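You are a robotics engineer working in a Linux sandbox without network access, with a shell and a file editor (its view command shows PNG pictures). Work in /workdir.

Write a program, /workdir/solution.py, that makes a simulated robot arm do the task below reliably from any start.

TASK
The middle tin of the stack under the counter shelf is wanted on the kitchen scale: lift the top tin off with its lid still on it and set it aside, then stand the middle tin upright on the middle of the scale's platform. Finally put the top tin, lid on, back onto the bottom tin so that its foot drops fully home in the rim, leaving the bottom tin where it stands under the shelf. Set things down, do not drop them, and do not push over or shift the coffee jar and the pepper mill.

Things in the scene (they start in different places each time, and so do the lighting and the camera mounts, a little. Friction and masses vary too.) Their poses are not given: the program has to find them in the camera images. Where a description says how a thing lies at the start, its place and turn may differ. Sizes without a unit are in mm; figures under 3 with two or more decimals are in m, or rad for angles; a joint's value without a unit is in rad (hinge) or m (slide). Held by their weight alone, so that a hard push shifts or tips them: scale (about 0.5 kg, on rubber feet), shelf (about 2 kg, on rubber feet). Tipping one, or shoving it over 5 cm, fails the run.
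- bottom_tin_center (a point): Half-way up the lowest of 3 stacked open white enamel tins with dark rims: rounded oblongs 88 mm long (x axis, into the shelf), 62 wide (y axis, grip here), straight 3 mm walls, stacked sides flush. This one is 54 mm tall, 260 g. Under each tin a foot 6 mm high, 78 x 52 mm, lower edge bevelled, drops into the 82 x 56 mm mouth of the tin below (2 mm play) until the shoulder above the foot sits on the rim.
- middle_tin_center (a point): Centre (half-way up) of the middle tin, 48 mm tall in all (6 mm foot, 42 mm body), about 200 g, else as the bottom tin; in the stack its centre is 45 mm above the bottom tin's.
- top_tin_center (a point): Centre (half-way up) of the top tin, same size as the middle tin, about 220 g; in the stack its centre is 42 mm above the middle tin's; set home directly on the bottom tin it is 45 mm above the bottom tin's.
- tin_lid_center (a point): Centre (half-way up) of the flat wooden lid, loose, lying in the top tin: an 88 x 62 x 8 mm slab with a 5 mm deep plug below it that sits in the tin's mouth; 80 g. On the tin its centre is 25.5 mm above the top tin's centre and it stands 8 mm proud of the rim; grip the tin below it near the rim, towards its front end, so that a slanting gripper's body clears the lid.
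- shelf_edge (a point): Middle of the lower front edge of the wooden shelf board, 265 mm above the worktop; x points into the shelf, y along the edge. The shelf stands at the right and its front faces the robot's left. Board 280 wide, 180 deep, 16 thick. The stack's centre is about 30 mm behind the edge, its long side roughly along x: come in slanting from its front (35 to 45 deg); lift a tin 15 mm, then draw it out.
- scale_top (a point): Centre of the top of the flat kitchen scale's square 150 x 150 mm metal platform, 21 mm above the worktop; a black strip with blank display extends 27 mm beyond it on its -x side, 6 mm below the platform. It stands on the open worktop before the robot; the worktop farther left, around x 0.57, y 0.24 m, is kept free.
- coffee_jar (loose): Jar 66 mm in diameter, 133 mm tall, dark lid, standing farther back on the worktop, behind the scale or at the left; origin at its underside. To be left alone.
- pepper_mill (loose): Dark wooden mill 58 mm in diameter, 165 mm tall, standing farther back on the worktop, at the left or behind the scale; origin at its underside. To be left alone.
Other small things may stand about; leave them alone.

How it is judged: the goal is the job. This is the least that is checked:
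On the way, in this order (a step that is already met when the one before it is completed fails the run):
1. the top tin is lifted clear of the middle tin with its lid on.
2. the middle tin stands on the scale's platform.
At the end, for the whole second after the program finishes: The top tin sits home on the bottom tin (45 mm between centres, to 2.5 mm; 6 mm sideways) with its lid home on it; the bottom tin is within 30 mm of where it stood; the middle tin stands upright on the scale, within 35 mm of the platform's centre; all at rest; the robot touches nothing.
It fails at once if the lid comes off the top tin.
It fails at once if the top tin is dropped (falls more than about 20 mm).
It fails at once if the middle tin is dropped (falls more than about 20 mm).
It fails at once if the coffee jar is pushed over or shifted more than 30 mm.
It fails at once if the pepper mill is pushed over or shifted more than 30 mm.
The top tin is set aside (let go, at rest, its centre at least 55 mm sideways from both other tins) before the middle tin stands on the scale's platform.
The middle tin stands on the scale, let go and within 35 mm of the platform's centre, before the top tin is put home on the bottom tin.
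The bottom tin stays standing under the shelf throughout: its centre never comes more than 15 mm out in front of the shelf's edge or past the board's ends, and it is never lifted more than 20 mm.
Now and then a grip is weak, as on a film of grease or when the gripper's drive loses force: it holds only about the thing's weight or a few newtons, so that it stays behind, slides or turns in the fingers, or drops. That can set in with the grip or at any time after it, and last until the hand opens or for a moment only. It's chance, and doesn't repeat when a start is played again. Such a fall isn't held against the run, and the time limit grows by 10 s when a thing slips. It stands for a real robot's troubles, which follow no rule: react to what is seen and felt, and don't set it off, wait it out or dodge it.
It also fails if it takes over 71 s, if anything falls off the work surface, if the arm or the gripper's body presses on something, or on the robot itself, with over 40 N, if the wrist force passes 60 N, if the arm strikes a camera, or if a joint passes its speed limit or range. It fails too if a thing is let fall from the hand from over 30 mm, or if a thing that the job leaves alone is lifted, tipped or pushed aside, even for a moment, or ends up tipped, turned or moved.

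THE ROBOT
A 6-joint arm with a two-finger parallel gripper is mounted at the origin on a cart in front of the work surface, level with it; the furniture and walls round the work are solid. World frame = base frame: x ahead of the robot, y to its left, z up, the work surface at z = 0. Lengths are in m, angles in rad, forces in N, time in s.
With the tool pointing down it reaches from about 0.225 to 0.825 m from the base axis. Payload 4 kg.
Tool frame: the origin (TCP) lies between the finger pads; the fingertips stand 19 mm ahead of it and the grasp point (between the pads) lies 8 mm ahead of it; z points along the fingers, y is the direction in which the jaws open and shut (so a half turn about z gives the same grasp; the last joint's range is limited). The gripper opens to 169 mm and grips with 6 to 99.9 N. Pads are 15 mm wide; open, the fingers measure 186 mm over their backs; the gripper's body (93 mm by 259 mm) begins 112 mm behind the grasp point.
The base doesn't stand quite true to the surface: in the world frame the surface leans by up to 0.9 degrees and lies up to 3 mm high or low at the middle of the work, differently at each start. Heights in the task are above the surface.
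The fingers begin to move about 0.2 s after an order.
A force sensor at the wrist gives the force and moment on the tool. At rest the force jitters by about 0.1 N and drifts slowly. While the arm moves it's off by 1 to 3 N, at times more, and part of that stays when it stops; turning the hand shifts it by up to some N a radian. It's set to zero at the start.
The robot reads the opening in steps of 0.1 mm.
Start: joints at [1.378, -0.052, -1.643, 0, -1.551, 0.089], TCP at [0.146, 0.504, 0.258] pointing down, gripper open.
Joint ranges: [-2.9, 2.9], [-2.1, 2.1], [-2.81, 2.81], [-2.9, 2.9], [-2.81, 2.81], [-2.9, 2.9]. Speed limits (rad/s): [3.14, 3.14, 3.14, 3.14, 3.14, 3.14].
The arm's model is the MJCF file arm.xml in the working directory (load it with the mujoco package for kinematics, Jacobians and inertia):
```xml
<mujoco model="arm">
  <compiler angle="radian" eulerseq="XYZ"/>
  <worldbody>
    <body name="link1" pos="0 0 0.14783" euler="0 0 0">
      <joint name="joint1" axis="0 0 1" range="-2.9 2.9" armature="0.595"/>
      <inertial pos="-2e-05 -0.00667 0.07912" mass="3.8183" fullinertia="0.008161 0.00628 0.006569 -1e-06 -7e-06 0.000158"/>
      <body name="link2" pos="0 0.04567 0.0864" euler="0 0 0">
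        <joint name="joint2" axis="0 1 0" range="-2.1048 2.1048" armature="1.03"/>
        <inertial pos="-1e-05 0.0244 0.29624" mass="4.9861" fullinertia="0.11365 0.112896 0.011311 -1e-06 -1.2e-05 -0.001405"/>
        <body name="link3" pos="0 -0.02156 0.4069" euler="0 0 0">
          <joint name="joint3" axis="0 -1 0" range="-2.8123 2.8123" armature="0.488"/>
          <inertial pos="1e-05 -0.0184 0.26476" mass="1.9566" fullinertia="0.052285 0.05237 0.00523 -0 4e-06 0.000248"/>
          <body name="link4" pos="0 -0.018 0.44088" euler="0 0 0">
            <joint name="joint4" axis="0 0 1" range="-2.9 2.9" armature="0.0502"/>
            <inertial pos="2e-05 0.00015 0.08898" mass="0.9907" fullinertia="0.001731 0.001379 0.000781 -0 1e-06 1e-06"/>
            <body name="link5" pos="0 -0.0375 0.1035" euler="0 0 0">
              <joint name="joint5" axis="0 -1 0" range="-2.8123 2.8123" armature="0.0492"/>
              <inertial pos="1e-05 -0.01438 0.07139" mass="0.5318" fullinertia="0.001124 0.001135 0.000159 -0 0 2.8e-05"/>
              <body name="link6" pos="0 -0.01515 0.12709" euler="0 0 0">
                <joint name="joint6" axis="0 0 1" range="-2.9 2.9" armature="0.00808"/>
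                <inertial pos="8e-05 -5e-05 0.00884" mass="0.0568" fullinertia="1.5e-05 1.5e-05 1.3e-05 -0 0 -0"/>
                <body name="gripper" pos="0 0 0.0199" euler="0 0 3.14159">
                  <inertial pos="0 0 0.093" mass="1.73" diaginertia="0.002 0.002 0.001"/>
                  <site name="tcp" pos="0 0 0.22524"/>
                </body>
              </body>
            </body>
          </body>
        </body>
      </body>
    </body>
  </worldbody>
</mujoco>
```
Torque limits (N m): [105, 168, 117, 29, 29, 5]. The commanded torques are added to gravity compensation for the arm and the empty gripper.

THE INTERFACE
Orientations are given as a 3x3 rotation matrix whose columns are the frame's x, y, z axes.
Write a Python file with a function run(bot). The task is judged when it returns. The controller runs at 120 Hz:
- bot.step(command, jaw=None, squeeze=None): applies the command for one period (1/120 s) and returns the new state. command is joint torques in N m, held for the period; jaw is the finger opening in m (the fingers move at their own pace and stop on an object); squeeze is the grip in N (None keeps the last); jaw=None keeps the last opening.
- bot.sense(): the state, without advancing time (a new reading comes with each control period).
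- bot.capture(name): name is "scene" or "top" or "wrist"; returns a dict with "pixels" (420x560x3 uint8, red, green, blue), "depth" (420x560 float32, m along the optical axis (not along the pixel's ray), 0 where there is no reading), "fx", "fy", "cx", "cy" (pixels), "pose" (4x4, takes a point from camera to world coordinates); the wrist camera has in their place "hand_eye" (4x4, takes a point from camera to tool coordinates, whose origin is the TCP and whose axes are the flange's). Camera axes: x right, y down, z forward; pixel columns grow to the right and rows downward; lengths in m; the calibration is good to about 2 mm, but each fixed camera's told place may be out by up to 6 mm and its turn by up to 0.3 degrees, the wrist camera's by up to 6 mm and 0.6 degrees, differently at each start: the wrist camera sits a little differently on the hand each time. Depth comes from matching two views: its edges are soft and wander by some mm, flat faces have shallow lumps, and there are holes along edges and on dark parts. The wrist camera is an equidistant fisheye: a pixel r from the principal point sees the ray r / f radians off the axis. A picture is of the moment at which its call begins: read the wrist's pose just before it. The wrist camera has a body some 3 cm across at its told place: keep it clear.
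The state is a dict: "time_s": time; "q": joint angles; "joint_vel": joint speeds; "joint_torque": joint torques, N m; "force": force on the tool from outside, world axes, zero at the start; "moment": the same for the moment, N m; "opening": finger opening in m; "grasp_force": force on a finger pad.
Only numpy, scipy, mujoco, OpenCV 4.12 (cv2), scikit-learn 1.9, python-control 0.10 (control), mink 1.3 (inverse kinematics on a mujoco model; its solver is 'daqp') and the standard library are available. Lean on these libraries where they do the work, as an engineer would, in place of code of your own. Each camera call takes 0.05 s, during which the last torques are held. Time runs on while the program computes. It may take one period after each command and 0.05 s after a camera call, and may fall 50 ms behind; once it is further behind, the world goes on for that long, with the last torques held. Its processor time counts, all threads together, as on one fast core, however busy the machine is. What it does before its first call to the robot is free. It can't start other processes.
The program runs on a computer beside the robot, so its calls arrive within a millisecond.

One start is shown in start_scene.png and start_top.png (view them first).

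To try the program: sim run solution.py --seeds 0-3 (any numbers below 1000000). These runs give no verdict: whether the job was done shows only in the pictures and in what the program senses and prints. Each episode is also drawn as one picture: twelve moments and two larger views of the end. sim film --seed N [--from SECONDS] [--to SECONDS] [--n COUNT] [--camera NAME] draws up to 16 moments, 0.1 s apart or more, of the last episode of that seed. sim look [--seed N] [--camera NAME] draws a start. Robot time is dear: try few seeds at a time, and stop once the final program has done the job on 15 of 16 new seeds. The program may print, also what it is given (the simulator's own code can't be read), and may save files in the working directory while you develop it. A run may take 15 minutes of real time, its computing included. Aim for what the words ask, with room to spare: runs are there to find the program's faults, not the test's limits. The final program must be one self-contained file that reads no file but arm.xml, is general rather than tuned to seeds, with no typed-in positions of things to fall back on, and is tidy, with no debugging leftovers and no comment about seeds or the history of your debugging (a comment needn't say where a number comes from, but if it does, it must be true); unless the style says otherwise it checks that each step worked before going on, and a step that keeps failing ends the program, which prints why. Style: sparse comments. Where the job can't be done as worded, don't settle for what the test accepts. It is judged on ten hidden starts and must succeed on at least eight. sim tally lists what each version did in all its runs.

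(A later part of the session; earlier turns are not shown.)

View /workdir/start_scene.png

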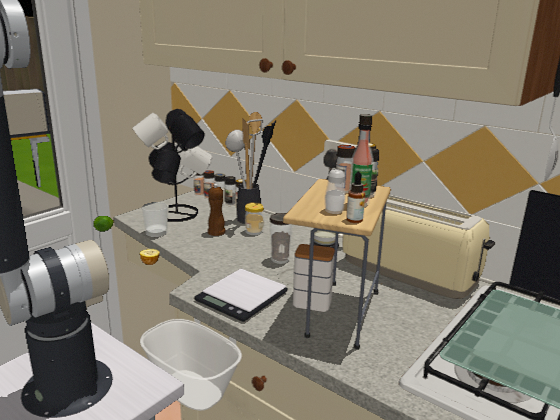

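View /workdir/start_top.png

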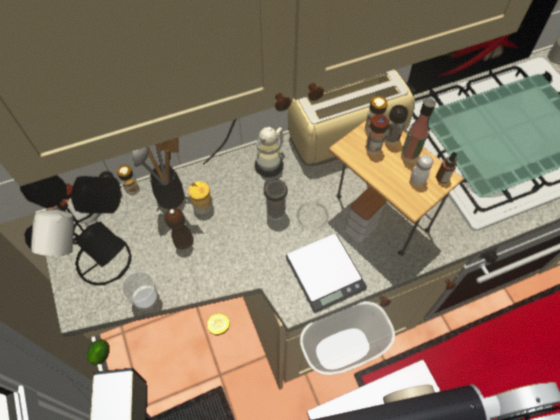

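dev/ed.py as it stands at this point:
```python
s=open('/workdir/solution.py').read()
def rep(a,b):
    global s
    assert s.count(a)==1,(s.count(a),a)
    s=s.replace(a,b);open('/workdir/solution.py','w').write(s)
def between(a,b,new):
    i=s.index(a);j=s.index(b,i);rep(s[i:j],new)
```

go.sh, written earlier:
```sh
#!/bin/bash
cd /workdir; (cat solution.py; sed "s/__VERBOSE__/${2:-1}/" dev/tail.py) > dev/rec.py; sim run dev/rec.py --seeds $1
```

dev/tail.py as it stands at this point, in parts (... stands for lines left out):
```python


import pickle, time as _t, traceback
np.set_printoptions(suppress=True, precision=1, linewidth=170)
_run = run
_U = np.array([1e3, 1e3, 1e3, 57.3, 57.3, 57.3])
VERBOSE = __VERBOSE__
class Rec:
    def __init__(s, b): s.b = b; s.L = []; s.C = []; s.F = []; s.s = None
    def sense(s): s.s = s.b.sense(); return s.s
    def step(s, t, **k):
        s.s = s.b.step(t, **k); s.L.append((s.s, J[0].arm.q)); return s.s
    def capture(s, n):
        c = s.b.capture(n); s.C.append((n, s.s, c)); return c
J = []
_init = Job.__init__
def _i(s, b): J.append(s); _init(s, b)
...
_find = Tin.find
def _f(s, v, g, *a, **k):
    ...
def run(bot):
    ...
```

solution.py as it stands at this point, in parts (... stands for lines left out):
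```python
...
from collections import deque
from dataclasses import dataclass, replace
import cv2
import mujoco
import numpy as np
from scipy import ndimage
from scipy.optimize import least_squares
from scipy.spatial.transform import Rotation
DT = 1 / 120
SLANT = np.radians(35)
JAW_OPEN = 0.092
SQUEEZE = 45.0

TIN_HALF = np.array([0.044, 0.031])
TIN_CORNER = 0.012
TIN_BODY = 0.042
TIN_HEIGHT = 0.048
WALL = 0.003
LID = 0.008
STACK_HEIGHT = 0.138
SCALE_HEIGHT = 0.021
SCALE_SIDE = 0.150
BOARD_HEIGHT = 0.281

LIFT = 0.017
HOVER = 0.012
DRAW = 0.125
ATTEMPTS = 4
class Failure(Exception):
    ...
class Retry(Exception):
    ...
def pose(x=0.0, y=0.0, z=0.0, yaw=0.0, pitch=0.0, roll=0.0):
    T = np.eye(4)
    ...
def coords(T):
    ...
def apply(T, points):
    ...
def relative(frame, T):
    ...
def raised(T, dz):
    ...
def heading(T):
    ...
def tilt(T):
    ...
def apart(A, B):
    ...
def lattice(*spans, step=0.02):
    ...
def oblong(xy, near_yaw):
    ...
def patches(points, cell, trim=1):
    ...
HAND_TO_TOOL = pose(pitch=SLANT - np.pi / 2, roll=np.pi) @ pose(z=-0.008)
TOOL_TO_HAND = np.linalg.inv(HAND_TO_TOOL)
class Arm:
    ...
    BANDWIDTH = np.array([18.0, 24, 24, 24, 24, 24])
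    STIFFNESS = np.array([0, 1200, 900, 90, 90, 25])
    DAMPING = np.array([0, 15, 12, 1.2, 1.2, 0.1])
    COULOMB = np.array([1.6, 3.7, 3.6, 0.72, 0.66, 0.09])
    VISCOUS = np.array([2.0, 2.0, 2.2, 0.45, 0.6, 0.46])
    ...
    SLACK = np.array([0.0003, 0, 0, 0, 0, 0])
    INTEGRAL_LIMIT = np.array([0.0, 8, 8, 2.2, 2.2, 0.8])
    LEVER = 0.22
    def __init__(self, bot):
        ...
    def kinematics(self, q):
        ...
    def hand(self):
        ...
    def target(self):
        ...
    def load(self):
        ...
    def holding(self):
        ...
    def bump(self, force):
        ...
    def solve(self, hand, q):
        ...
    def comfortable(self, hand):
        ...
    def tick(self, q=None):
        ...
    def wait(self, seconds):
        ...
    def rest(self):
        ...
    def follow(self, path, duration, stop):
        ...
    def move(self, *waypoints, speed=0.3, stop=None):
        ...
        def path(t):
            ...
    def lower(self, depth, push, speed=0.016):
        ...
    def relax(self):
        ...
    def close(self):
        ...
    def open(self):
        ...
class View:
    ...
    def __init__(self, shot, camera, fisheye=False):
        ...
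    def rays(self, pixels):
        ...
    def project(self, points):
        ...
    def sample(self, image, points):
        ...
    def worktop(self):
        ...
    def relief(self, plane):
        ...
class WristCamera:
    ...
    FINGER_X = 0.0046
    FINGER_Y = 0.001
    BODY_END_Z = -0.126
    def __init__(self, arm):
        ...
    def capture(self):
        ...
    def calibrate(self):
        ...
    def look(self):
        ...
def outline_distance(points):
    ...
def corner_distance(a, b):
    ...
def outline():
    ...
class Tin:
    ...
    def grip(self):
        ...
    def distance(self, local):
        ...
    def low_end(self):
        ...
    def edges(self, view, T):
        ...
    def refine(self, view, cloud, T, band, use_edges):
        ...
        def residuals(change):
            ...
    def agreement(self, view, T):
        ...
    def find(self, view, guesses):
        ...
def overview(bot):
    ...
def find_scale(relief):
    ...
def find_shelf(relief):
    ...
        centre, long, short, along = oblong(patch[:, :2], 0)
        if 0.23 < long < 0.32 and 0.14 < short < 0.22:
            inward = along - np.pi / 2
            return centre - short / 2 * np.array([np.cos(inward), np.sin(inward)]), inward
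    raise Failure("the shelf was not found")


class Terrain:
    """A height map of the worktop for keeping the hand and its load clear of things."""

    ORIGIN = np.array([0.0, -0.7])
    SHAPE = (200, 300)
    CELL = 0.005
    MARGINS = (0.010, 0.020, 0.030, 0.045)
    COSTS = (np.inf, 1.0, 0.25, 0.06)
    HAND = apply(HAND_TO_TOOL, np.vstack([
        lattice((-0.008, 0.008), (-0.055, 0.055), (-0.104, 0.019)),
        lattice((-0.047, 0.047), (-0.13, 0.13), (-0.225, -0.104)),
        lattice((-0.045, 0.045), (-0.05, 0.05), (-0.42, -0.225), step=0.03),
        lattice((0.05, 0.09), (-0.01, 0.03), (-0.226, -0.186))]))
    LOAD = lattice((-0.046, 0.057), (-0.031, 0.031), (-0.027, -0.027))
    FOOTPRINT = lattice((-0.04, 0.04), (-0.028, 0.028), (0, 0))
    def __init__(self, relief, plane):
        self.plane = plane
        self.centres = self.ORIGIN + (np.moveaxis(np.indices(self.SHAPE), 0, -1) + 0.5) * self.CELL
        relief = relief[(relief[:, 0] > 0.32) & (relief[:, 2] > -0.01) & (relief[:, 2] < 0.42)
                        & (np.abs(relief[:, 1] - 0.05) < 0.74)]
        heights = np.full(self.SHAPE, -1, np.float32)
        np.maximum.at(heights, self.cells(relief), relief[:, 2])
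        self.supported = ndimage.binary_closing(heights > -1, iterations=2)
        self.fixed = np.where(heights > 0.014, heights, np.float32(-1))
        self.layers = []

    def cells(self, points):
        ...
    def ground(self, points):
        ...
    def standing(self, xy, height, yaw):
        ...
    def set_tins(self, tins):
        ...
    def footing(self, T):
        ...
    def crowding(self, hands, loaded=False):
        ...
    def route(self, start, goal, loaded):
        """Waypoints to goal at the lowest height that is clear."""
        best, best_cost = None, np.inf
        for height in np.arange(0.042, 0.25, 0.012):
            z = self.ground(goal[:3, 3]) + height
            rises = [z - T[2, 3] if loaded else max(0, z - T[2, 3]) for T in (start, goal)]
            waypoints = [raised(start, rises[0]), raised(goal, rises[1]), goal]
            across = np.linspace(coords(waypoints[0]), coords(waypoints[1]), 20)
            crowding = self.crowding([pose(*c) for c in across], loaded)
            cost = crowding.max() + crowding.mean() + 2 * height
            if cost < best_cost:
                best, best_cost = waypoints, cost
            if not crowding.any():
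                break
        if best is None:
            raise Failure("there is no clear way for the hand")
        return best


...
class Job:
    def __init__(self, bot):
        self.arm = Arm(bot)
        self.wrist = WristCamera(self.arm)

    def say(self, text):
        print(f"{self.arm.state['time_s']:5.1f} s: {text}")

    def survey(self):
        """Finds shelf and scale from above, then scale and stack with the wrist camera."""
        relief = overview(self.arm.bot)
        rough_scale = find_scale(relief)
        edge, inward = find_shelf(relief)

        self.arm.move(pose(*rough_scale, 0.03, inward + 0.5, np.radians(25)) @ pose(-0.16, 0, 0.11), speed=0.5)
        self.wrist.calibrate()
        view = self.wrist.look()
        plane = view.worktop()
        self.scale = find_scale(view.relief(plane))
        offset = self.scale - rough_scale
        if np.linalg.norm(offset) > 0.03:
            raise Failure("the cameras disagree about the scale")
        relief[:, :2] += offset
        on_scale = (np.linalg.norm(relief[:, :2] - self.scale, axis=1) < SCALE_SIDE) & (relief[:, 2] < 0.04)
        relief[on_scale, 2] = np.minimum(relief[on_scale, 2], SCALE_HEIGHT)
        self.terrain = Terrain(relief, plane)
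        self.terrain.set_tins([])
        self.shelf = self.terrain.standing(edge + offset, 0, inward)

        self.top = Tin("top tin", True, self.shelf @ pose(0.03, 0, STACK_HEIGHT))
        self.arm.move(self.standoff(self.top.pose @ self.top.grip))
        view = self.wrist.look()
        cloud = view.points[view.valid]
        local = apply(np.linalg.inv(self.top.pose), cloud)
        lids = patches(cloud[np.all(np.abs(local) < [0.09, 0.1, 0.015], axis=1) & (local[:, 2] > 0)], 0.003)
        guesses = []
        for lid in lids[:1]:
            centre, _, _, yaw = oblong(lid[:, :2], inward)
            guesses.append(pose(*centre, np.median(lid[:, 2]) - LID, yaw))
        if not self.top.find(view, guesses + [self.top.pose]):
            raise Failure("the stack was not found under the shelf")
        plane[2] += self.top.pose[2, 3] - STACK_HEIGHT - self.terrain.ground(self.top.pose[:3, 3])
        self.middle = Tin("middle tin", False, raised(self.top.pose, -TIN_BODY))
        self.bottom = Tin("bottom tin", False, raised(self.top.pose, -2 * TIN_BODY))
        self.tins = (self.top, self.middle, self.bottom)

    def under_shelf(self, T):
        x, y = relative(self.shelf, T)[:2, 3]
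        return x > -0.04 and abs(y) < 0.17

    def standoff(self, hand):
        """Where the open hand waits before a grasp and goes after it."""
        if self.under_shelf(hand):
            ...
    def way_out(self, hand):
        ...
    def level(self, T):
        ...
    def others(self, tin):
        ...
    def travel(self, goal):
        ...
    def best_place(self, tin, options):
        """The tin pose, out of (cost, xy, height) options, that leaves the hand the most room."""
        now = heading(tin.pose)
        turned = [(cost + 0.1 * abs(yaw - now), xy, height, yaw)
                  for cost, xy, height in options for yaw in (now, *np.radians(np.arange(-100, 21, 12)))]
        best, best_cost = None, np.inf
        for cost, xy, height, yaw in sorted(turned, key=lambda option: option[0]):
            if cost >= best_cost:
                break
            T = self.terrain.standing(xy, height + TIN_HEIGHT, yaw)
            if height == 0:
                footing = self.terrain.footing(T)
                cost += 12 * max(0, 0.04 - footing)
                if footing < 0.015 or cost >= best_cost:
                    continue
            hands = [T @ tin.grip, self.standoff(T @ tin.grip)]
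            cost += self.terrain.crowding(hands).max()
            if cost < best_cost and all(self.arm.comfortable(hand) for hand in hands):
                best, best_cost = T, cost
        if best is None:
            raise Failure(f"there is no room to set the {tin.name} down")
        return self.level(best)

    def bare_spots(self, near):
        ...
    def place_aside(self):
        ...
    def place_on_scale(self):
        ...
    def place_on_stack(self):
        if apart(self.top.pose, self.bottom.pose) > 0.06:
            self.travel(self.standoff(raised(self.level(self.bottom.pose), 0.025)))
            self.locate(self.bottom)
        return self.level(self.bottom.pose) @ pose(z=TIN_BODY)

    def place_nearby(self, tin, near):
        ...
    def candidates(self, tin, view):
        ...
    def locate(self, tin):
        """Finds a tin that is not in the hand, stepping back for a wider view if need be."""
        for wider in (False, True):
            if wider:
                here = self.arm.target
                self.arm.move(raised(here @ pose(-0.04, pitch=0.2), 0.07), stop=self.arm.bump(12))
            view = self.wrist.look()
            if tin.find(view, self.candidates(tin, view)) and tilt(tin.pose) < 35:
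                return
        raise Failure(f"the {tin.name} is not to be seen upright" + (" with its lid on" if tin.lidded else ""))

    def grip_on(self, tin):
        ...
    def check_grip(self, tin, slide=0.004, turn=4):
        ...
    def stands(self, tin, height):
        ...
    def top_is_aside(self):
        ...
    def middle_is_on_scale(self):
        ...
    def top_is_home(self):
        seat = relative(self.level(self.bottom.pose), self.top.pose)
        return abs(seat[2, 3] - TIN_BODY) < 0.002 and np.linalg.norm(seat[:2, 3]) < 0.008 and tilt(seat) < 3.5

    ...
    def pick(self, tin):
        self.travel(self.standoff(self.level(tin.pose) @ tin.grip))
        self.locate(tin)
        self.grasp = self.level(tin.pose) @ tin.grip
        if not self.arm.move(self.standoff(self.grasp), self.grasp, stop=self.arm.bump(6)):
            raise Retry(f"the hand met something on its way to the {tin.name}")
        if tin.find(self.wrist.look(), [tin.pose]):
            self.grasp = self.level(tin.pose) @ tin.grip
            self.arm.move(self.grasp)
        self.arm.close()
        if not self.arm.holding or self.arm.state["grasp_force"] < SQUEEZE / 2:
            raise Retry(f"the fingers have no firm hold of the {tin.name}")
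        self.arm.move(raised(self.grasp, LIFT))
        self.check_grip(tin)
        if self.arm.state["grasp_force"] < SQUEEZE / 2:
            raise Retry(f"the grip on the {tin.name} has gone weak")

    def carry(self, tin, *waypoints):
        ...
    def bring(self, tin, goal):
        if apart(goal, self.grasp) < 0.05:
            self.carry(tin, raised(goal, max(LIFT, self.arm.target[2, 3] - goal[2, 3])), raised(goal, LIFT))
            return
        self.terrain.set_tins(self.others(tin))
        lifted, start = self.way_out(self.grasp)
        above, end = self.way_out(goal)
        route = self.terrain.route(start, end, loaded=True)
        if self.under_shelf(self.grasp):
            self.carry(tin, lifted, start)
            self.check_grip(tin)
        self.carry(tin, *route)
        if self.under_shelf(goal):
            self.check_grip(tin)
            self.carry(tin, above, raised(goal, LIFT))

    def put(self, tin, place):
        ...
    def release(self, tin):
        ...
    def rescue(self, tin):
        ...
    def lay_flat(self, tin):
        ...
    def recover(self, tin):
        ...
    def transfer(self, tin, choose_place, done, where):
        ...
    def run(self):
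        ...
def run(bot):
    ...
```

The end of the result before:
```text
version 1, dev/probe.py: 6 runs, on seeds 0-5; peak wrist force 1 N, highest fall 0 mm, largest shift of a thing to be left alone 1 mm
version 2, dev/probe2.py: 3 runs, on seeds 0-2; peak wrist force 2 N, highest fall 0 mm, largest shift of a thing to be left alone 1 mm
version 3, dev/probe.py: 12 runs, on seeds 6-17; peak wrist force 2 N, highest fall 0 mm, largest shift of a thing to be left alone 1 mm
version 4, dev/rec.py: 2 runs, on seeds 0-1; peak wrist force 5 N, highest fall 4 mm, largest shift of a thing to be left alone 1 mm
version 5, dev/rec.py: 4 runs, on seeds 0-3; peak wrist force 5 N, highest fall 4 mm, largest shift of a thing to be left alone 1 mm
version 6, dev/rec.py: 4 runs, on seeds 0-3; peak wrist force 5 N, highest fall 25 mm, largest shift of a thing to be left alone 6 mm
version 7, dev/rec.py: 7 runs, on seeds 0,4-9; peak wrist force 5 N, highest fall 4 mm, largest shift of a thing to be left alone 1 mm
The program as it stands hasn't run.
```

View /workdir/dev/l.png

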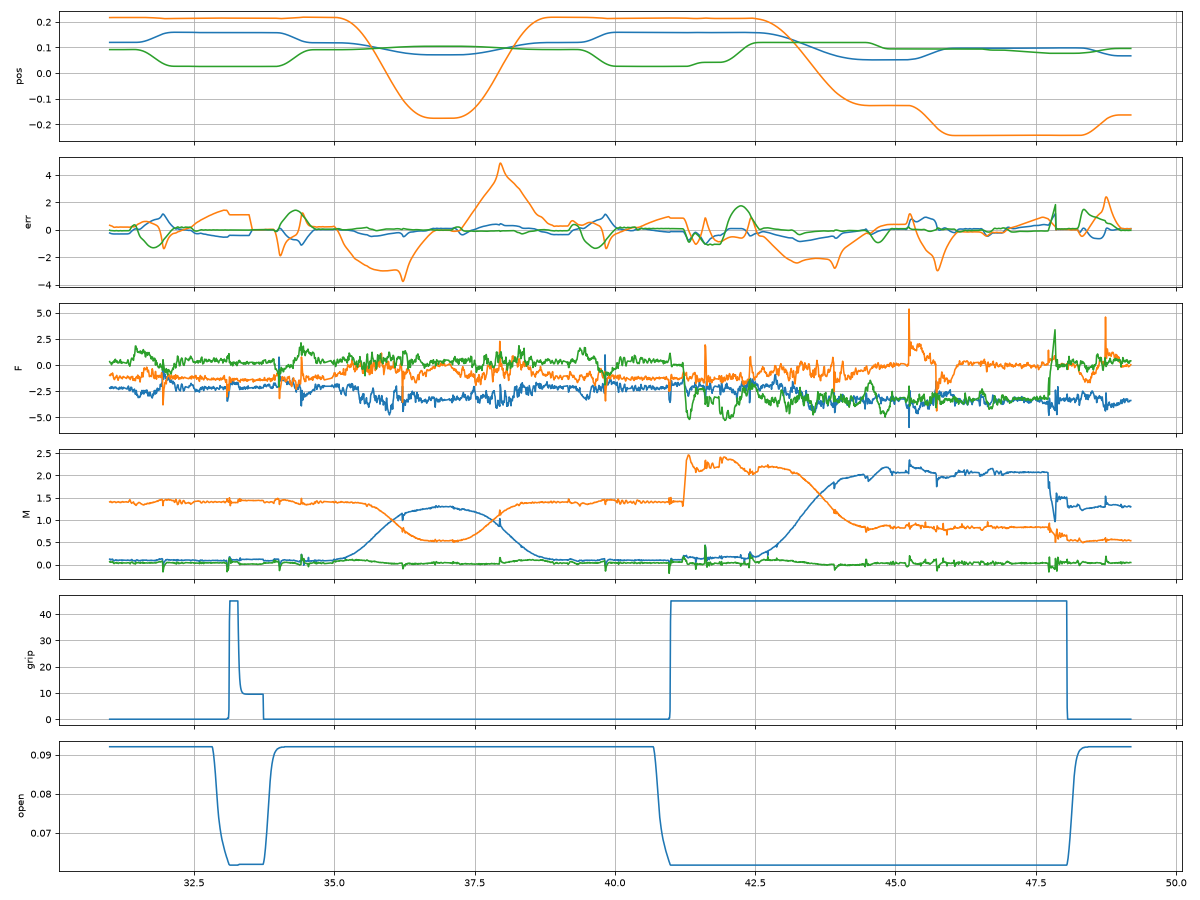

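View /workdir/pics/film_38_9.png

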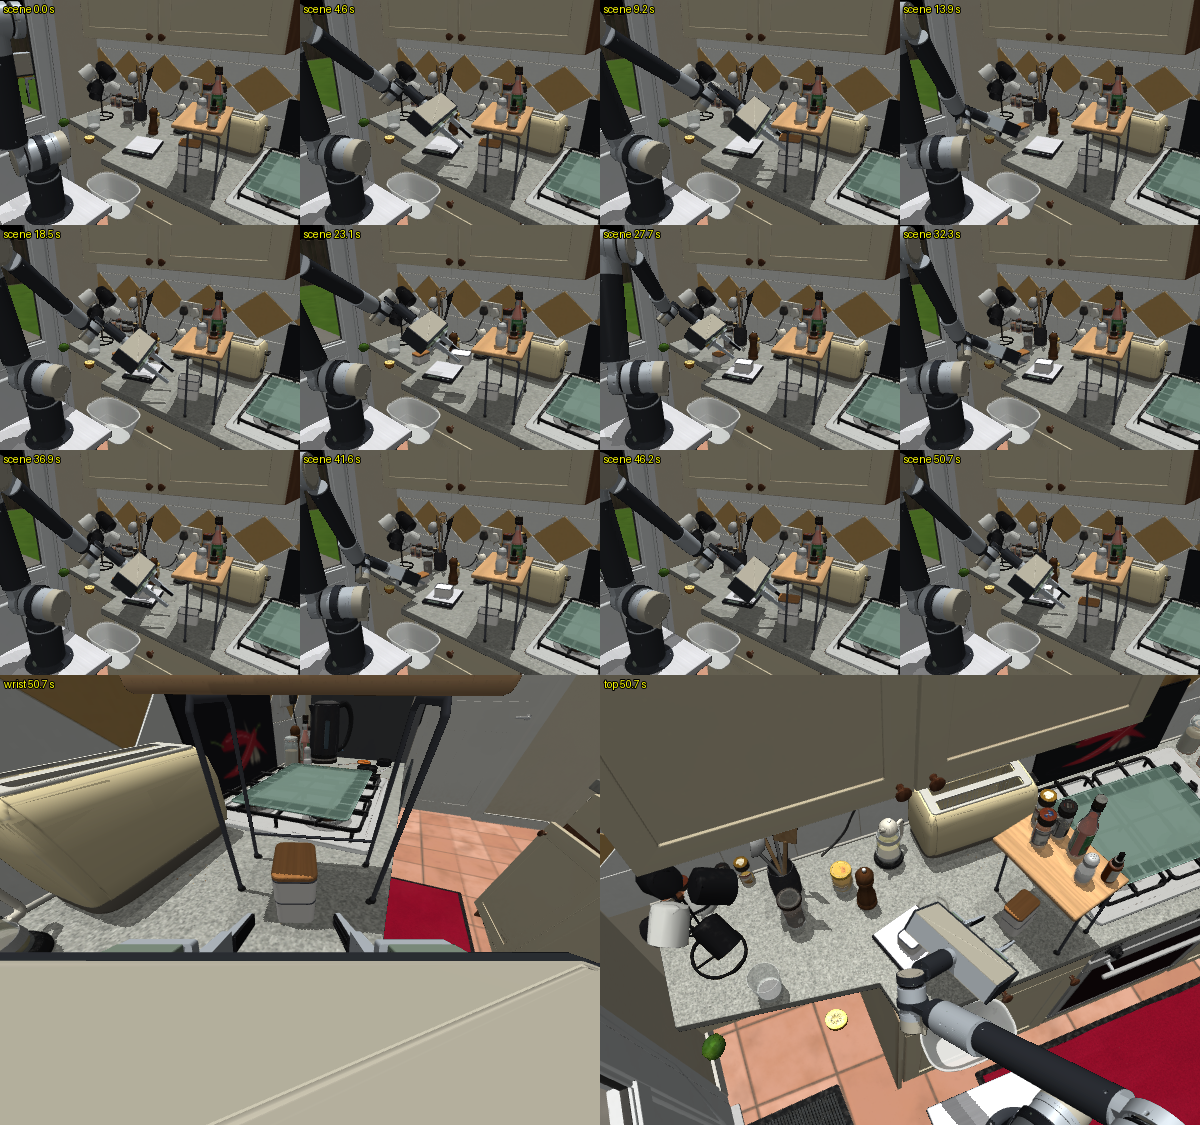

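```bash
cd /workdir; python - <<'E'
t=open('dev/tail.py').read()
t=t.replace("    def step(s, t, **k):\n","""    n = 0; t0 = None
    def step(s, t, **k):
        if FAULT and 'jaw' in k:
            if k['jaw'] < .04 and s.t0 is None: s.n += 1; s.t0 = s.s['time_s']
            if k['jaw'] > .08: s.t0 = None
            if s.t0 and s.n == FAULT[0] and 0 < s.s['time_s'] - s.t0 - FAULT[1] < FAULT[2]:
                if FAULT[3]: k['squeeze'] = FAULT[3]
                else: k['jaw'] = .0625
""").replace("class Rec:","FAULT = __FAULT__\nclass Rec:")
open('dev/tail.py','w').write(t)
E
sed -i 's|sed "s/__VERBOSE__/${2:-1}/"|sed "s/__VERBOSE__/${2:-1}/;s/__FAULT__/${3:-None}/"|' dev/go.sh
dev/go.sh 10 1 "(1,1.3,99,6)"
```

```text
seed 10: ran (43.18 s, 0.64 s of it while the program computed)
  peaks (forces smoothed over 0.04 s; joint_speed as a share of its limit): {'wrist_N': 6.57, 'joint_speed': 0.4}
  printed:
         5.5 #6 top True [ 532.9 -321.   136.8  -85.9    0.8   -0.1] hand [-96.   24.1  -4.8  -5.9  -0.7   0.2] 1.00
         6.8 #7 top True [ 532.6 -320.9  136.9  -86.4    0.7   -0.5] hand [-98.3  -0.2  -5.4   0.5  -0.3   0.1] 1.00
         7.9 #8 top True [ 532.  -321.   137.2  -86.     0.3   -0.6] hand [-13.9   1.4 -25.2  -0.3   0.2   0.3] 1.00
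         9.6 #9 top True [ 532.3 -321.   153.2  -85.8    1.3   -0.4] hand [-13.3  -0.  -24.8  -0.2  -0.8   0.1] 1.00
        10.9 #10 top True [ 523.9 -201.6  150.7  -85.6    9.1   -0.5] hand [-15.1   0.1 -24.1  -0.4  -9.1   0.2] 1.00
     10.9 s: the top tin slid 2 mm and turned 9 deg in the fingers
        11.4 #11 top True [ 523.6 -201.7  158.7  -85.6    9.    -0.4] hand [-15.    0.1 -24.   -0.5  -9.    0.1] 1.00
        14.7 #12 top True [ 523.6 -187.4   52.9  -85.3    9.1   -0.4] hand [-15.1  -0.2 -24.1  -0.1  -8.8  -0. ] 1.00
        16.8 #13 top True [ 523.1 -179.8   48.3  -85.1    0.9   -0.4] hand [-55.8  -0.2  39.8  -0.2  -0.8  -0.1] 1.00
     16.8 s: the top tin stands aside
        18.9 #14 mid True [ 531.9 -319.9   94.2  -86.     0.9   -0.5] hand [-82.3   1.1  -0.7   0.1  -0.5   0.1] 1.00
        20.1 #15 mid True [ 531.4 -320.2   94.4  -85.9    0.7   -0.5] hand [  1.1   1.  -21.2   0.   -0.3   0.1] 1.00
        21.7 #16 mid True [ 531.7 -320.6  110.7  -86.     0.9   -0.6] hand [  1.6  -0.2 -20.8   0.2  -0.3   0.2] 1.00
        23.1 #17 mid True [ 522.7 -195.4  117.4  -86.    -0.3   -0.4] hand [  1.8  -0.2 -21.    0.2   0.3   0.1] 0.99
        25.5 #18 mid True [518.1 -17.5  87.5 -85.9   0.2  -0.3] hand [  1.7  -0.1 -21.   -0.    0.3  -0.1] 0.99
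        28.2 #19 mid True [519.3 -18.   69.6 -85.7   0.   -0.2] hand [-38.   -0.3  44.1  -0.1   0.2  -0.1] 0.99
     28.2 s: the middle tin stands on the middle of the scale
        30.6 #20 bot True [ 531.7 -319.7   52.4  -85.7    0.5   -0.1] hand [-84.4   1.7  45.6  -0.2  -0.1  -0.3] 0.99
        32.7 #21 top True [ 523.  -180.    48.1  -85.     0.7   -0.3] hand [-53.8   0.3  40.2  -0.   -0.2  -0.1] 0.99
        33.8 #22 top True [ 522.6 -179.9   48.2  -85.2    0.8   -0.4] hand [-14.2   1.  -25.    0.3  -0.3   0.1] 1.00
        35.4 #23 top True [ 523.  -180.2   64.9  -85.1    0.8   -0.7] hand [-14.2  -0.  -25.1   0.1  -0.3   0.3] 1.00
        37.6 #24 top True [ 523.2 -196.   111.9  -85.9    0.3   -0.7] hand [-14.2  -0.1 -25.2   0.2  -0.3   0.3] 1.00
        39.0 #25 top True [ 533.2 -319.6  111.2  -86.     1.7   -0.7] hand [-13.4  -0.2 -25.1   0.4  -1.3   0.3] 1.00
        41.7 #26 top True [ 534.  -319.7   95.   -85.5    1.8   -0.5] hand [-99.   -0.7  -7.5  -0.   -1.6   0.2] 0.99
     41.7 s: the top tin stands home on the bottom tin
    seat [-0.2  2.1 42.6  0.2  1.3 -0.2] scale [ 1.2 -0.4]
    /workdir/dev/r/17667.pkl end 41.7 cal [ 2.   3.9 -4.1]
seed 10 drawn, picture: /workdir/pics/film_39_10.png
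1 run
```

```bash
cd /workdir; dev/go.sh 11 0 "(1,0.35,0.25,0)"; dev/go.sh 12 0 "(2,3.0,0.3,0)";  dev/go.sh 13 0 "(3,2.0,99,6)"; dev/go.sh 14 0 "(1,3.3,0.3,0)"
```

```text
seed 11: ran (47.46 s, 0.67 s of it while the program computed)
  peaks (forces smoothed over 0.04 s; joint_speed as a share of its limit): {'wrist_N': 8.93, 'joint_speed': 0.45}
  printed:
      8.4 s: the top tin slid 17 mm and turned 0 deg in the fingers
     21.4 s: the top tin stands aside
     32.3 s: the middle tin stands on the middle of the scale
     45.9 s: the top tin stands home on the bottom tin
    seat [ 1.3 -0.5 42.4  0.5  0.3  0.1] scale [-2.  -0.9]
    /workdir/dev/r/15232.pkl end 45.9 cal [ 3.4 -1.5 -3.7]
seed 11 drawn, picture: /workdir/pics/film_40_11.png
1 run
seed 12: ran (26.92 s, 0.08 s of it while the program computed)
  peaks (forces smoothed over 0.04 s; joint_speed as a share of its limit): {'wrist_N': 6.53, 'joint_speed': 0.46}
  printed:
     15.5 s: the top tin stands aside
     23.0 s: the middle tin fell from the fingers
        24.5 #17 mid False [525.8 -34.1 209.7 -79.2  -0.3   0.7] hand [-36.7  -0.2  43.8  -0.2  -0.    0. ] 0.00
        25.5 #18 mid False [525.8 -34.1 209.7 -79.2  -0.3   0.7] hand [-77.7   0.8 113.8  -0.   11.4   0. ] 0.00
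     25.5 s: stopped: the middle tin is not to be seen upright
    seat [-121.1  -72.9   -5.9   -6.8    0.3    0.1] scale [ -35.9 -128.5]
    /workdir/dev/r/17085.pkl end 25.5 cal [-2.8  1.   2.6]
seed 12 drawn, picture: /workdir/pics/film_41_12.png
1 run
seed 13: ran (61.75 s, 0.79 s of it while the program computed)
  peaks (forces smoothed over 0.04 s; joint_speed as a share of its limit): {'wrist_N': 5.78, 'joint_speed': 0.44}
  printed:
     15.6 s: the top tin stands aside
     27.4 s: the middle tin stands on the middle of the scale
     37.9 s: the top tin slid 3 mm and turned 15 deg in the fingers
     60.2 s: the top tin stands home on the bottom tin
    seat [-0.3  0.1 42.3 -0.2  1.2 -0.4] scale [-0.7 -0.8]
    /workdir/dev/r/26608.pkl end 60.2 cal [-1.4 -2.9  1.3]
seed 13 drawn, picture: /workdir/pics/film_42_13.png
1 run
seed 14: ran (23.24 s, 0.32 s of it while the program computed)
  peaks (forces smoothed over 0.04 s; joint_speed as a share of its limit): {'wrist_N': 4.54, 'joint_speed': 0.38}
  printed:
     13.9 s: the top tin slid 35 mm and turned 7 deg in the fingers
        20.8 #14 top False [563.4 176.7  39.1 -54.3  -0.7   0.6] hand [-51.4  -0.4  39.8  -0.2  -0.    0. ] 0.12
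        21.8 #15 top False [563.4 176.7  39.1 -54.3  -0.7   0.6] hand [-92.2   0.7 109.8  -0.   11.4   0. ] 0.16
     21.8 s: stopped: the top tin is not to be seen upright with its lid on
    seat [-465.9  213.7  -15.4   18.9   -0.2    0.1] scale [ -42.8 -328.9]
    /workdir/dev/r/17826.pkl end 21.8 cal [ 1.  -0.9 -0.3]
seed 14 drawn, picture: /workdir/pics/film_43_14.png
1 run
```

```bash
cd /workdir; sim film --seed 12 --from 20.5 --to 24.5 --n 12; sim film --seed 14 --from 11.5 --to 22 --n 16
```

```text
picture: /workdir/pics/part_0_12.png
picture: /workdir/pics/part_1_14.png
```

View /workdir/pics/part_0_12.png

View /workdir/pics/part_1_14.png

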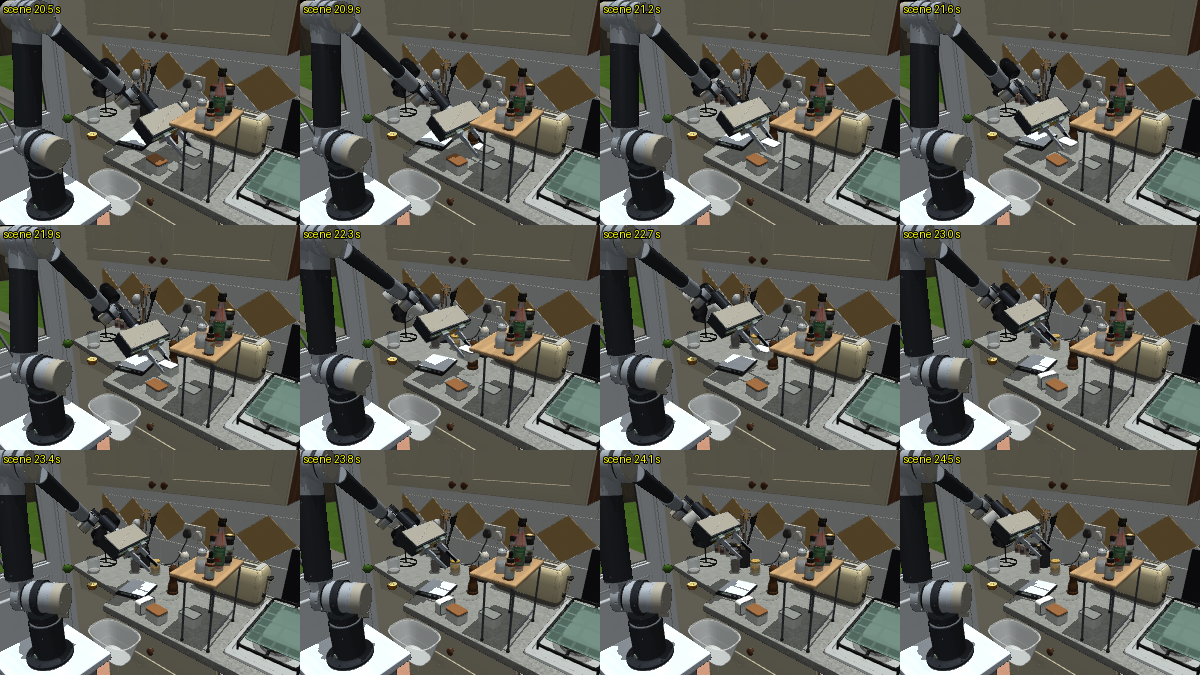

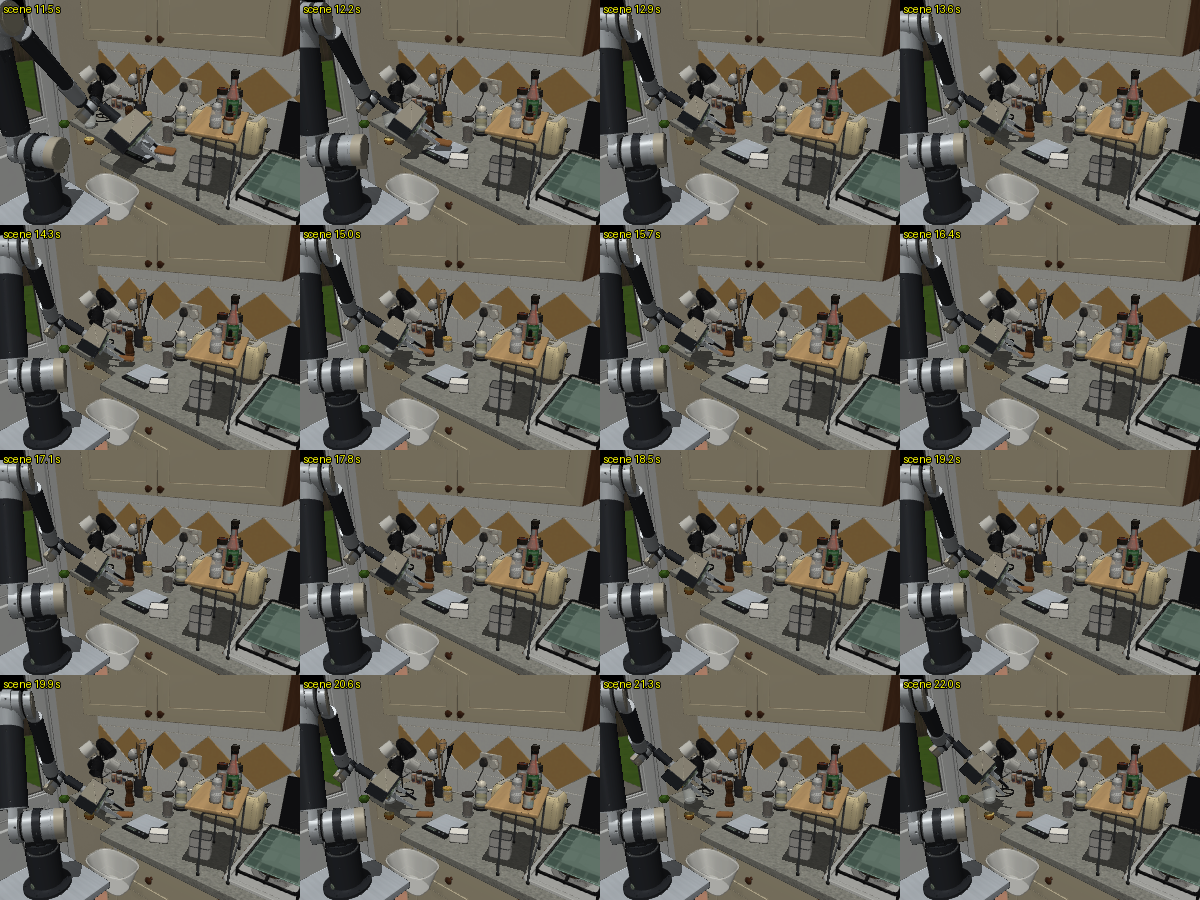

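```bash
cd /workdir; PYTHONPATH=dev python - <<'E'
from ed import *
between("    def survey(self","    def under_shelf",'''    def survey(self):
        """Finds shelf and scale from above, then scale and stack with the wrist camera."""
        relief = overview(self.arm.bot)
        rough_scale = find_scale(relief)
        edge, inward = find_shelf(relief)

        self.arm.move(vantage(rough_scale, inward + 0.5), speed=0.5)
        self.wrist.calibrate()
        view = self.wrist.look()
        plane = view.worktop()
        self.scale = find_scale(view.relief(plane))
        offset = self.scale - rough_scale
        if np.linalg.norm(offset) > 0.04:
            raise Failure("the cameras disagree about the scale")
        self.shelf = pose(*edge + offset, plane @ [*edge, 1], inward)

        self.find_stack()
        stack = self.top.pose
        plane[2] = stack[2, 3] - STACK_HEIGHT - plane[:2] @ stack[:2, 3]
        relief[:, :2] += offset
        self.terrain = Terrain(fixtures(relief, self.scale, stack), plane)

    def find_stack(self):
        expected = self.shelf @ pose(STACK_INSET, 0, STACK_HEIGHT)
        self.top = Tin("top tin", True, expected)
        self.arm.move(self.standoff(expected @ self.top.grip))
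        view = self.wrist.look()
        cloud = view.points[view.valid]
        local = apply(np.linalg.inv(expected), cloud) - [0, 0, LID]
        guesses = []
        for lid in patches(cloud[np.all(np.abs(local) < [0.09, 0.1, 0.012], axis=1)], 0.003)[:1]:
            centre, _, _, yaw = oblong(lid[:, :2], heading(expected))
            guesses.append(pose(*centre, np.median(lid[:, 2]) - LID, yaw))
        if not self.top.find(view, guesses + [expected]):
            raise Failure("the stack was not found under the shelf")
        self.middle = Tin("middle tin", False, raised(self.top.pose, -TIN_BODY))
        self.bottom = Tin("bottom tin", False, raised(self.top.pose, -2 * TIN_BODY))
        self.tins = (self.top, self.middle, self.bottom)

''')
rep("STACK_HEIGHT = 0.138\n","STACK_HEIGHT = 0.138\nSTACK_INSET = 0.030\n")
rep('''class Terrain:''','''def fixtures(relief, scale, stack):
    """The relief without the tins, which move, and without the depth's lumps on the scale."""
    tins = (outline_distance((relief[:, :2] - stack[:2, 3]) @ stack[:2, :2]) < 0.025) & (relief[:, 2] < 0.18)
    relief = relief[~tins]
    on_scale = (np.linalg.norm(relief[:, :2] - scale, axis=1) < SCALE_SIDE) & (relief[:, 2] < 0.04)
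    relief[on_scale, 2] = np.minimum(relief[on_scale, 2], SCALE_HEIGHT)
    return relief


def vantage(xy, yaw):
    """A hand pose from which the wrist camera overlooks the worktop around xy."""
    return pose(*xy, 0.03, yaw, np.radians(25)) @ pose(-0.16, 0, 0.11)


class Terrain:''')
rep('''                here = self.arm.target
                self.arm.move(raised(here @ pose(-0.04, pitch=0.2), 0.07), stop=self.arm.bump(12))
''','''                self.travel(vantage(tin.pose[:2, 3], heading(self.arm.target)))
''')
rep("crowding.mean() + 2 * height","crowding.mean() + (5 if loaded else 2) * height")
rep('''        self.arm.move(raised(self.grasp, LIFT))
        self.check_grip(tin)
''','''        if tin.lidded:
            # Pads sliding up a tin that stays behind would take the lid along, so look early.
            self.arm.move(raised(self.grasp, 0.005))
            grip = self.check_grip(tin)
            if grip[2, 3] - tin.grip[2, 3] > 0.002:
                raise Retry(f"the {tin.name} stays behind")
        self.arm.move(raised(self.grasp, LIFT))
        self.check_grip(tin)
''')
rep('''        if apart(self.top.pose, self.bottom.pose) > 0.06:
''','''        if self.stack_touched and apart(self.top.pose, self.bottom.pose) > 0.06:
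''')
rep('''            self.locate(self.bottom)
''','''            self.locate(self.bottom)
            self.stack_touched = False
''')
rep('''            self.check_grip(tin)
            self.carry(tin, above''','''            self.check_grip(tin)
            self.stack_touched = True
            self.carry(tin, above''')
rep('''        self.wrist = WristCamera(self.arm)
''','''        self.wrist = WristCamera(self.arm)
        self.stack_touched = True
''')
rep("np.linalg.norm(seat[:2, 3]) < 0.008","np.linalg.norm(seat[:2, 3]) < 0.015")
E
cat > dev/plan.py <<'E'
import sys,glob,pickle,time;sys.path.insert(0,'.')
from solution import *
np.set_printoptions(suppress=True,precision=2,linewidth=190)
for f in sorted(glob.glob('dev/r/*.pkl')):
    d=pickle.load(open(f,'rb'));it=iter(d['C'])
    class B:
        def sense(s):return d['L'][0][0]
        def capture(s,n):return next(it)[2]
    j=Job(B());a=j.arm;a.move=lambda *x,**k:True
    def cap():
        n,s,c=next(it);a.state=s;a.q=s['q'];return a.kinematics(s['q'])[0],c
    j.wrist.capture=cap;j.survey();o=[]
    for tin,ch in((j.top,j.place_aside),(j.middle,j.place_on_scale),(j.top,lambda:raised(j.level(j.bottom.pose),.042))):
        t=time.time();P=ch();t=time.time()-t;j.terrain.set_tins(j.others(tin));g=j.level(tin.pose)@tin.grip
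        s=j.way_out(g)[1];e=j.way_out(P@tin.grip)[1];r=j.terrain.route(s,e,True)
        W=[s]+r;c=j.terrain.crowding([pose(*x) for u,v in zip(W,W[1:]) for x in np.linspace(coords(u),coords(v),15)],True).max()
        o.append('%s z %3.0f/%3.0f/%3.0f c %.2f %.2f'%(coords(P)[[0,1,3]],s[2,3]*1e3,r[0][2,3]*1e3,e[2,3]*1e3,c,j.terrain.crowding([P@tin.grip])[0]));tin.pose=P
    print(f[6:-4].ljust(6),' | '.join(o))
E
OMP_NUM_THREADS=1 python dev/plan.py
```

```text
13468  [ 0.6   0.17 -0.91] z 132/ 70/ 44 c 0.06 0.06 | [ 0.49  0.01 -1.42] z  93/ 70/ 69 c 0.25 0.00 | [ 0.52 -0.28 -1.42] z  44/117/ 90 c 0.06 inf
15232  [ 0.59  0.27 -0.07] z 132/ 59/ 33 c 0.06 0.06 | [ 0.52  0.1  -1.4 ] z  88/ 96/ 59 c 0.06 0.00 | [ 0.52 -0.12 -1.4 ] z  33/109/102 c 0.06 inf
15371  [ 0.57  0.13 -0.91] z 136/ 71/ 45 c 0.06 0.00 | [ 0.49 -0.03 -1.47] z  91/ 92/ 67 c 0.06 0.00 | [ 0.54 -0.22 -1.47] z  45/115/112 c 0.06 inf
17085  [ 0.42 -0.08 -1.12] z 144/150/ 40 c 0.00 0.00 | [ 0.56  0.09 -1.12] z  94/140/ 67 c 1.00 0.00 | [ 0.49 -0.28 -1.63] z  40/152/108 c 0.25 inf
17667  [ 0.58  0.16 -0.91] z 135/ 68/ 42 c 0.06 0.00 | [ 0.52 -0.02 -1.5 ] z  91/ 91/ 66 c 0.06 0.00 | [ 0.53 -0.32 -1.5 ] z  42/114/ 93 c 0.06 inf
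17826  [ 0.57  0.18 -0.91] z 137/ 67/ 41 c 0.06 0.00 | [ 0.54 -0.   -1.28] z  93/ 91/ 66 c 0.06 0.00 | [ 0.49 -0.33 -1.28] z  41/114/ 95 c 0.06 inf
2411   [ 0.58  0.21 -0.07] z 137/ 63/ 37 c 0.06 0.00 | [ 0.55  0.02 -1.2 ] z  93/100/ 63 c 0.06 0.00 | [ 0.51 -0.26 -1.2 ] z  37/115/ 95 c 0.00 inf
2434   [ 0.59  0.24 -0.28] z 133/ 67/ 41 c 0.06 0.06 | [ 0.49  0.07 -1.33] z  88/ 89/ 64 c 0.06 0.00 | [ 0.56 -0.16 -1.48] z  41/112/103 c 0.06 inf
26608  [ 0.65  0.19 -0.7 ] z 129/172/ 38 c 0.06 0.06 | [ 0.49  0.05 -1.54] z 121/126/ 65 c 0.06 0.00 | [ 0.59 -0.16 -1.63] z  38/173/117 c 0.25 inf
2809   [ 0.58  0.2  -0.7 ] z 134/ 64/ 38 c 0.06 0.00 | [ 0.53  0.02 -1.28] z  90/ 88/ 63 c 0.06 0.00 | [ 0.52 -0.15 -1.28] z  38/113/104 c 0.00 inf
28472  [ 0.59 -0.04 -1.33] z 138/ 43/ 41 c 0.06 0.00 | [ 0.47  0.2  -1.33] z  94/104/ 67 c 0.06 0.00 | [ 0.5  -0.18 -1.47] z  41/ 44/ 96 c 0.06 inf
31025  [ 0.58 -0.13 -1.12] z 136/ 41/ 39 c 0.25 0.00 | [ 0.51  0.11 -1.34] z  92/103/ 66 c 0.06 0.00 | [ 0.49 -0.27 -1.34] z  39/ 91/ 94 c 0.06 inf
3341   [ 0.59 -0.05 -0.91] z 130/ 39/ 37 c 0.06 0.00 | [ 0.49  0.19 -1.33] z  91/ 87/ 62 c 0.06 0.00 | [ 0.49 -0.2  -1.5 ] z  37/ 37/ 88 c 0.06 inf
6992   [ 0.58  0.26 -0.28] z 133/ 68/ 42 c 0.06 0.00 | [ 0.48  0.1  -1.17] z  89/ 90/ 65 c 0.06 0.00 | [ 0.55 -0.12 -1.17] z  42/112/109 c 0.00 inf
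8210   [ 0.55  0.13 -1.12] z 129/126/ 40 c 0.06 0.00 | [ 0.51 -0.04 -1.12] z  85/ 87/ 62 c 0.06 0.00 | [ 0.5  -0.32 -1.63] z  40/121/ 87 c 0.06 inf
```

```bash
cd /workdir; PYTHONPATH=dev python - <<'E'
from ed import *
rep("np.where(heights > 0.014, heights, np.float32(-1))\n","np.where(heights > 0.014, heights, np.float32(-1))\n        self.fixed[heights > 0.05] += self.HEADROOM\n")
rep("    MARGINS =","    HEADROOM = 0.025\n    MARGINS =")
between('''        """Waypoints to goal at''',"        if best is None:\n            raise Failure(\"there is no clear",'''        """Waypoints to goal, low and clear, bent towards the robot if that helps."""
        options = sorted(((5 if loaded else 2) * height + 3 * bend, height, bend)
                         for height in np.arange(0.042, 0.26, 0.012) for bend in (0, 0.04, 0.08))
        best, best_cost = None, np.inf
        for cost, height, bend in options:
            if cost >= best_cost:
                break
            ends = np.array([coords(start), coords(goal)])
            z = self.ground(ends) + height
            ends[:, 2] = z if loaded else np.maximum(z, ends[:, 2])
            via = ends.mean(0) - [bend, 0, 0, 0, 0, 0]
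            if loaded and bend and not self.supported[self.cells(via[:2] - [0.04, 0])]:
                continue
            across = np.linspace(ends, via, 10).reshape(-1, 6)
            crowding = self.crowding([pose(*c) for c in across], loaded)
            cost += crowding.max() + crowding.mean()
            if cost < best_cost:
                corners = [ends[0], via, ends[1]] if bend else ends
                best, best_cost = [pose(*c) for c in corners] + [goal], cost
''')
E
OMP_NUM_THREADS=1 python dev/plan.py; dev/go.sh 12-17 0
```

```text
13468  [ 0.62  0.19 -0.49] z 132/ 69/ 44 c 0.06 0.00 | [ 0.49  0.01 -1.42] z  93/ 69/ 69 c 0.25 0.00 | [ 0.52 -0.28 -1.42] z  44/118/ 90 c 0.06 inf
15232  [ 0.59  0.27 -0.07] z 132/ 61/ 33 c 0.06 0.06 | [ 0.52  0.1  -1.4 ] z  88/ 85/ 59 c 0.06 0.00 | [ 0.52 -0.12 -1.4 ] z  33/107/102 c 0.06 inf
15371  [ 0.57  0.13 -0.91] z 136/ 67/ 45 c 0.06 0.00 | [ 0.49 -0.03 -1.47] z  91/ 91/ 67 c 0.06 0.00 | [ 0.54 -0.22 -1.47] z  45/119/112 c 0.06 inf
17085  [ 0.42 -0.08 -1.12] z 162/176/ 40 c 0.06 0.00 | [ 0.56  0.09 -1.12] z  94/176/ 67 c 1.00 0.00 | [ 0.49 -0.28 -1.63] z  40/174/ 90 c 1.00 inf
17667  [ 0.57  0.16 -0.91] z 135/ 66/ 43 c 0.06 0.00 | [ 0.52 -0.02 -1.5 ] z  91/ 90/ 66 c 0.06 0.00 | [ 0.53 -0.32 -1.5 ] z  43/117/ 93 c 0.06 inf
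17826  [ 0.57  0.18 -0.7 ] z 137/ 66/ 40 c 0.06 0.00 | [ 0.54 -0.   -1.28] z  93/ 90/ 66 c 0.06 0.00 | [ 0.49 -0.33 -1.28] z  40/114/ 95 c 0.06 inf
2411   [ 0.58  0.21 -0.07] z 137/ 67/ 37 c 0.06 0.00 | [ 0.55  0.02 -1.2 ] z  93/ 91/ 63 c 0.06 0.00 | [ 0.51 -0.26 -1.2 ] z  37/111/ 95 c 0.00 inf
2434   [ 0.58  0.24 -0.28] z 133/ 64/ 40 c 0.06 0.25 | [ 0.49  0.07 -1.33] z  88/ 88/ 64 c 0.06 0.00 | [ 0.56 -0.16 -1.48] z  40/114/109 c 0.06 inf
26608  [ 0.58  0.22 -0.49] z 147/197/ 39 c 0.06 0.06 | [ 0.49  0.05 -1.33] z  91/149/ 65 c inf 0.00 | [ 0.59 -0.16 -1.63] z  39/197/ 87 c inf inf
2809   [ 0.58  0.2  -0.7 ] z 134/ 65/ 38 c 0.06 0.00 | [ 0.53  0.02 -1.28] z  90/ 89/ 63 c 0.06 0.00 | [ 0.52 -0.15 -1.28] z  38/112/104 c 0.00 inf
28472  [ 0.59 -0.04 -1.33] z 138/ 44/ 41 c 0.06 0.00 | [ 0.47  0.2  -1.33] z  94/104/ 67 c 0.06 0.00 | [ 0.5  -0.18 -1.47] z  41/ 43/ 96 c 0.06 inf
31025  [ 0.58 -0.13 -1.12] z 136/ 43/ 39 c 0.06 0.00 | [ 0.51  0.11 -1.34] z  92/103/ 66 c 0.06 0.00 | [ 0.49 -0.27 -1.34] z  39/ 41/ 94 c 0.06 inf
3341   [ 0.59 -0.05 -0.91] z 130/ 37/ 37 c 0.06 0.00 | [ 0.49  0.19 -1.33] z  91/ 97/ 62 c 0.06 0.00 | [ 0.49 -0.2  -1.5 ] z  37/ 39/ 88 c 0.06 inf
6992   [ 0.58  0.26 -0.28] z 133/ 64/ 42 c 0.06 0.00 | [ 0.48  0.1  -1.17] z  89/ 88/ 65 c 0.06 0.00 | [ 0.55 -0.12 -1.17] z  42/116/109 c 0.00 inf
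8210   [ 0.55  0.13 -1.12] z 129/ 85/ 40 c 0.06 0.00 | [ 0.51 -0.04 -1.12] z  85/ 85/ 62 c 0.06 0.00 | [ 0.5  -0.32 -1.63] z  40/126/ 87 c 0.06 inf
seed 12: ran (45.06 s, 0.62 s of it while the program computed)
  peaks (forces smoothed over 0.04 s; joint_speed as a share of its limit): {'wrist_N': 3.76, 'joint_speed': 0.46}
  printed:
     16.4 s: the top tin stands aside
     28.7 s: the middle tin stands on the middle of the scale
     43.5 s: the top tin stands home on the bottom tin
    seat [ 0.3  0.8 41.9  0.   1.   0.2] scale [ 0.7 -0.1]
    /workdir/dev/r/17085.pkl end 43.5 cal [-2.8  1.   2.6]
seed 13: stopped at 81.00 s: out of time (81.0 s, 1.9 s of it while the program computed)
  peaks (forces smoothed over 0.04 s; joint_speed as a share of its limit): {'wrist_N': 10.89, 'joint_speed': 0.44}
  printed:
     16.8 s: the top tin stands aside
     28.6 s: the middle tin stands on the middle of the scale
     40.3 s: the top tin met something
     54.3 s: the top tin met something
     68.2 s: the top tin met something
    seat [-374.4  -25.3   12.3   64.4    0.6   -0.2] scale [-0.6  0.1]
seed 14: ran (45.65 s, 0.57 s of it while the program computed)
  peaks (forces smoothed over 0.04 s; joint_speed as a share of its limit): {'wrist_N': 4.63, 'joint_speed': 0.38}
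  printed:
     17.4 s: the top tin stands aside
     29.3 s: the middle tin stands on the middle of the scale
     44.1 s: the top tin stands home on the bottom tin
    seat [-0.3  1.5 41.6  0.6  1.3 -0.2] scale [ 1.2 -0.8]
    /workdir/dev/r/17826.pkl end 44.1 cal [ 1.  -0.9 -0.3]
seed 15: ran (42.61 s, 0.69 s of it while the program computed)
  peaks (forces smoothed over 0.04 s; joint_speed as a share of its limit): {'wrist_N': 3.91, 'joint_speed': 0.4}
  printed:
     16.5 s: the top tin stands aside
     27.6 s: the middle tin stands on the middle of the scale
     41.0 s: the top tin stands home on the bottom tin
    seat [ 0.1  1.2 42.5 -0.1  0.7  0.3] scale [ 1.  -0.2]
    /workdir/dev/r/8570.pkl end 41.0 cal [-1.3  5.5  2.1]
seed 16: ran (40.83 s, 0.21 s of it while the program computed)
  peaks (forces smoothed over 0.04 s; joint_speed as a share of its limit): {'wrist_N': 4.83, 'joint_speed': 0.44}
  printed:
     16.0 s: the top tin stands aside
     27.1 s: the middle tin stands on the middle of the scale
     39.2 s: the top tin stands home on the bottom tin
    seat [ 0.5  0.7 42.   0.7  1.1  0.1] scale [ 0.  -1.1]
    /workdir/dev/r/8069.pkl end 39.2 cal [2.5 1.2 1.1]
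seed 17: ran (42.22 s, 0.61 s of it while the program computed)
  peaks (forces smoothed over 0.04 s; joint_speed as a share of its limit): {'wrist_N': 3.98, 'joint_speed': 0.43}
  printed:
     16.1 s: the top tin stands aside
     27.1 s: the middle tin stands on the middle of the scale
     40.7 s: the top tin stands home on the bottom tin
    seat [-0.2  0.6 42.  -0.1  1.   0. ] scale [ 0.2 -0.6]
    /workdir/dev/r/7764.pkl end 40.7 cal [-4.8  0.8  2. ]
seed 12 drawn, picture: /workdir/pics/film_49_12.png
seed 13 drawn, picture: /workdir/pics/film_49_13.png
seed 14 drawn, picture: /workdir/pics/film_49_14.png
seed 15 drawn, picture: /workdir/pics/film_49_15.png
seed 16 drawn, picture: /workdir/pics/film_49_16.png
seed 17 drawn, picture: /workdir/pics/film_49_17.png
6 run
```

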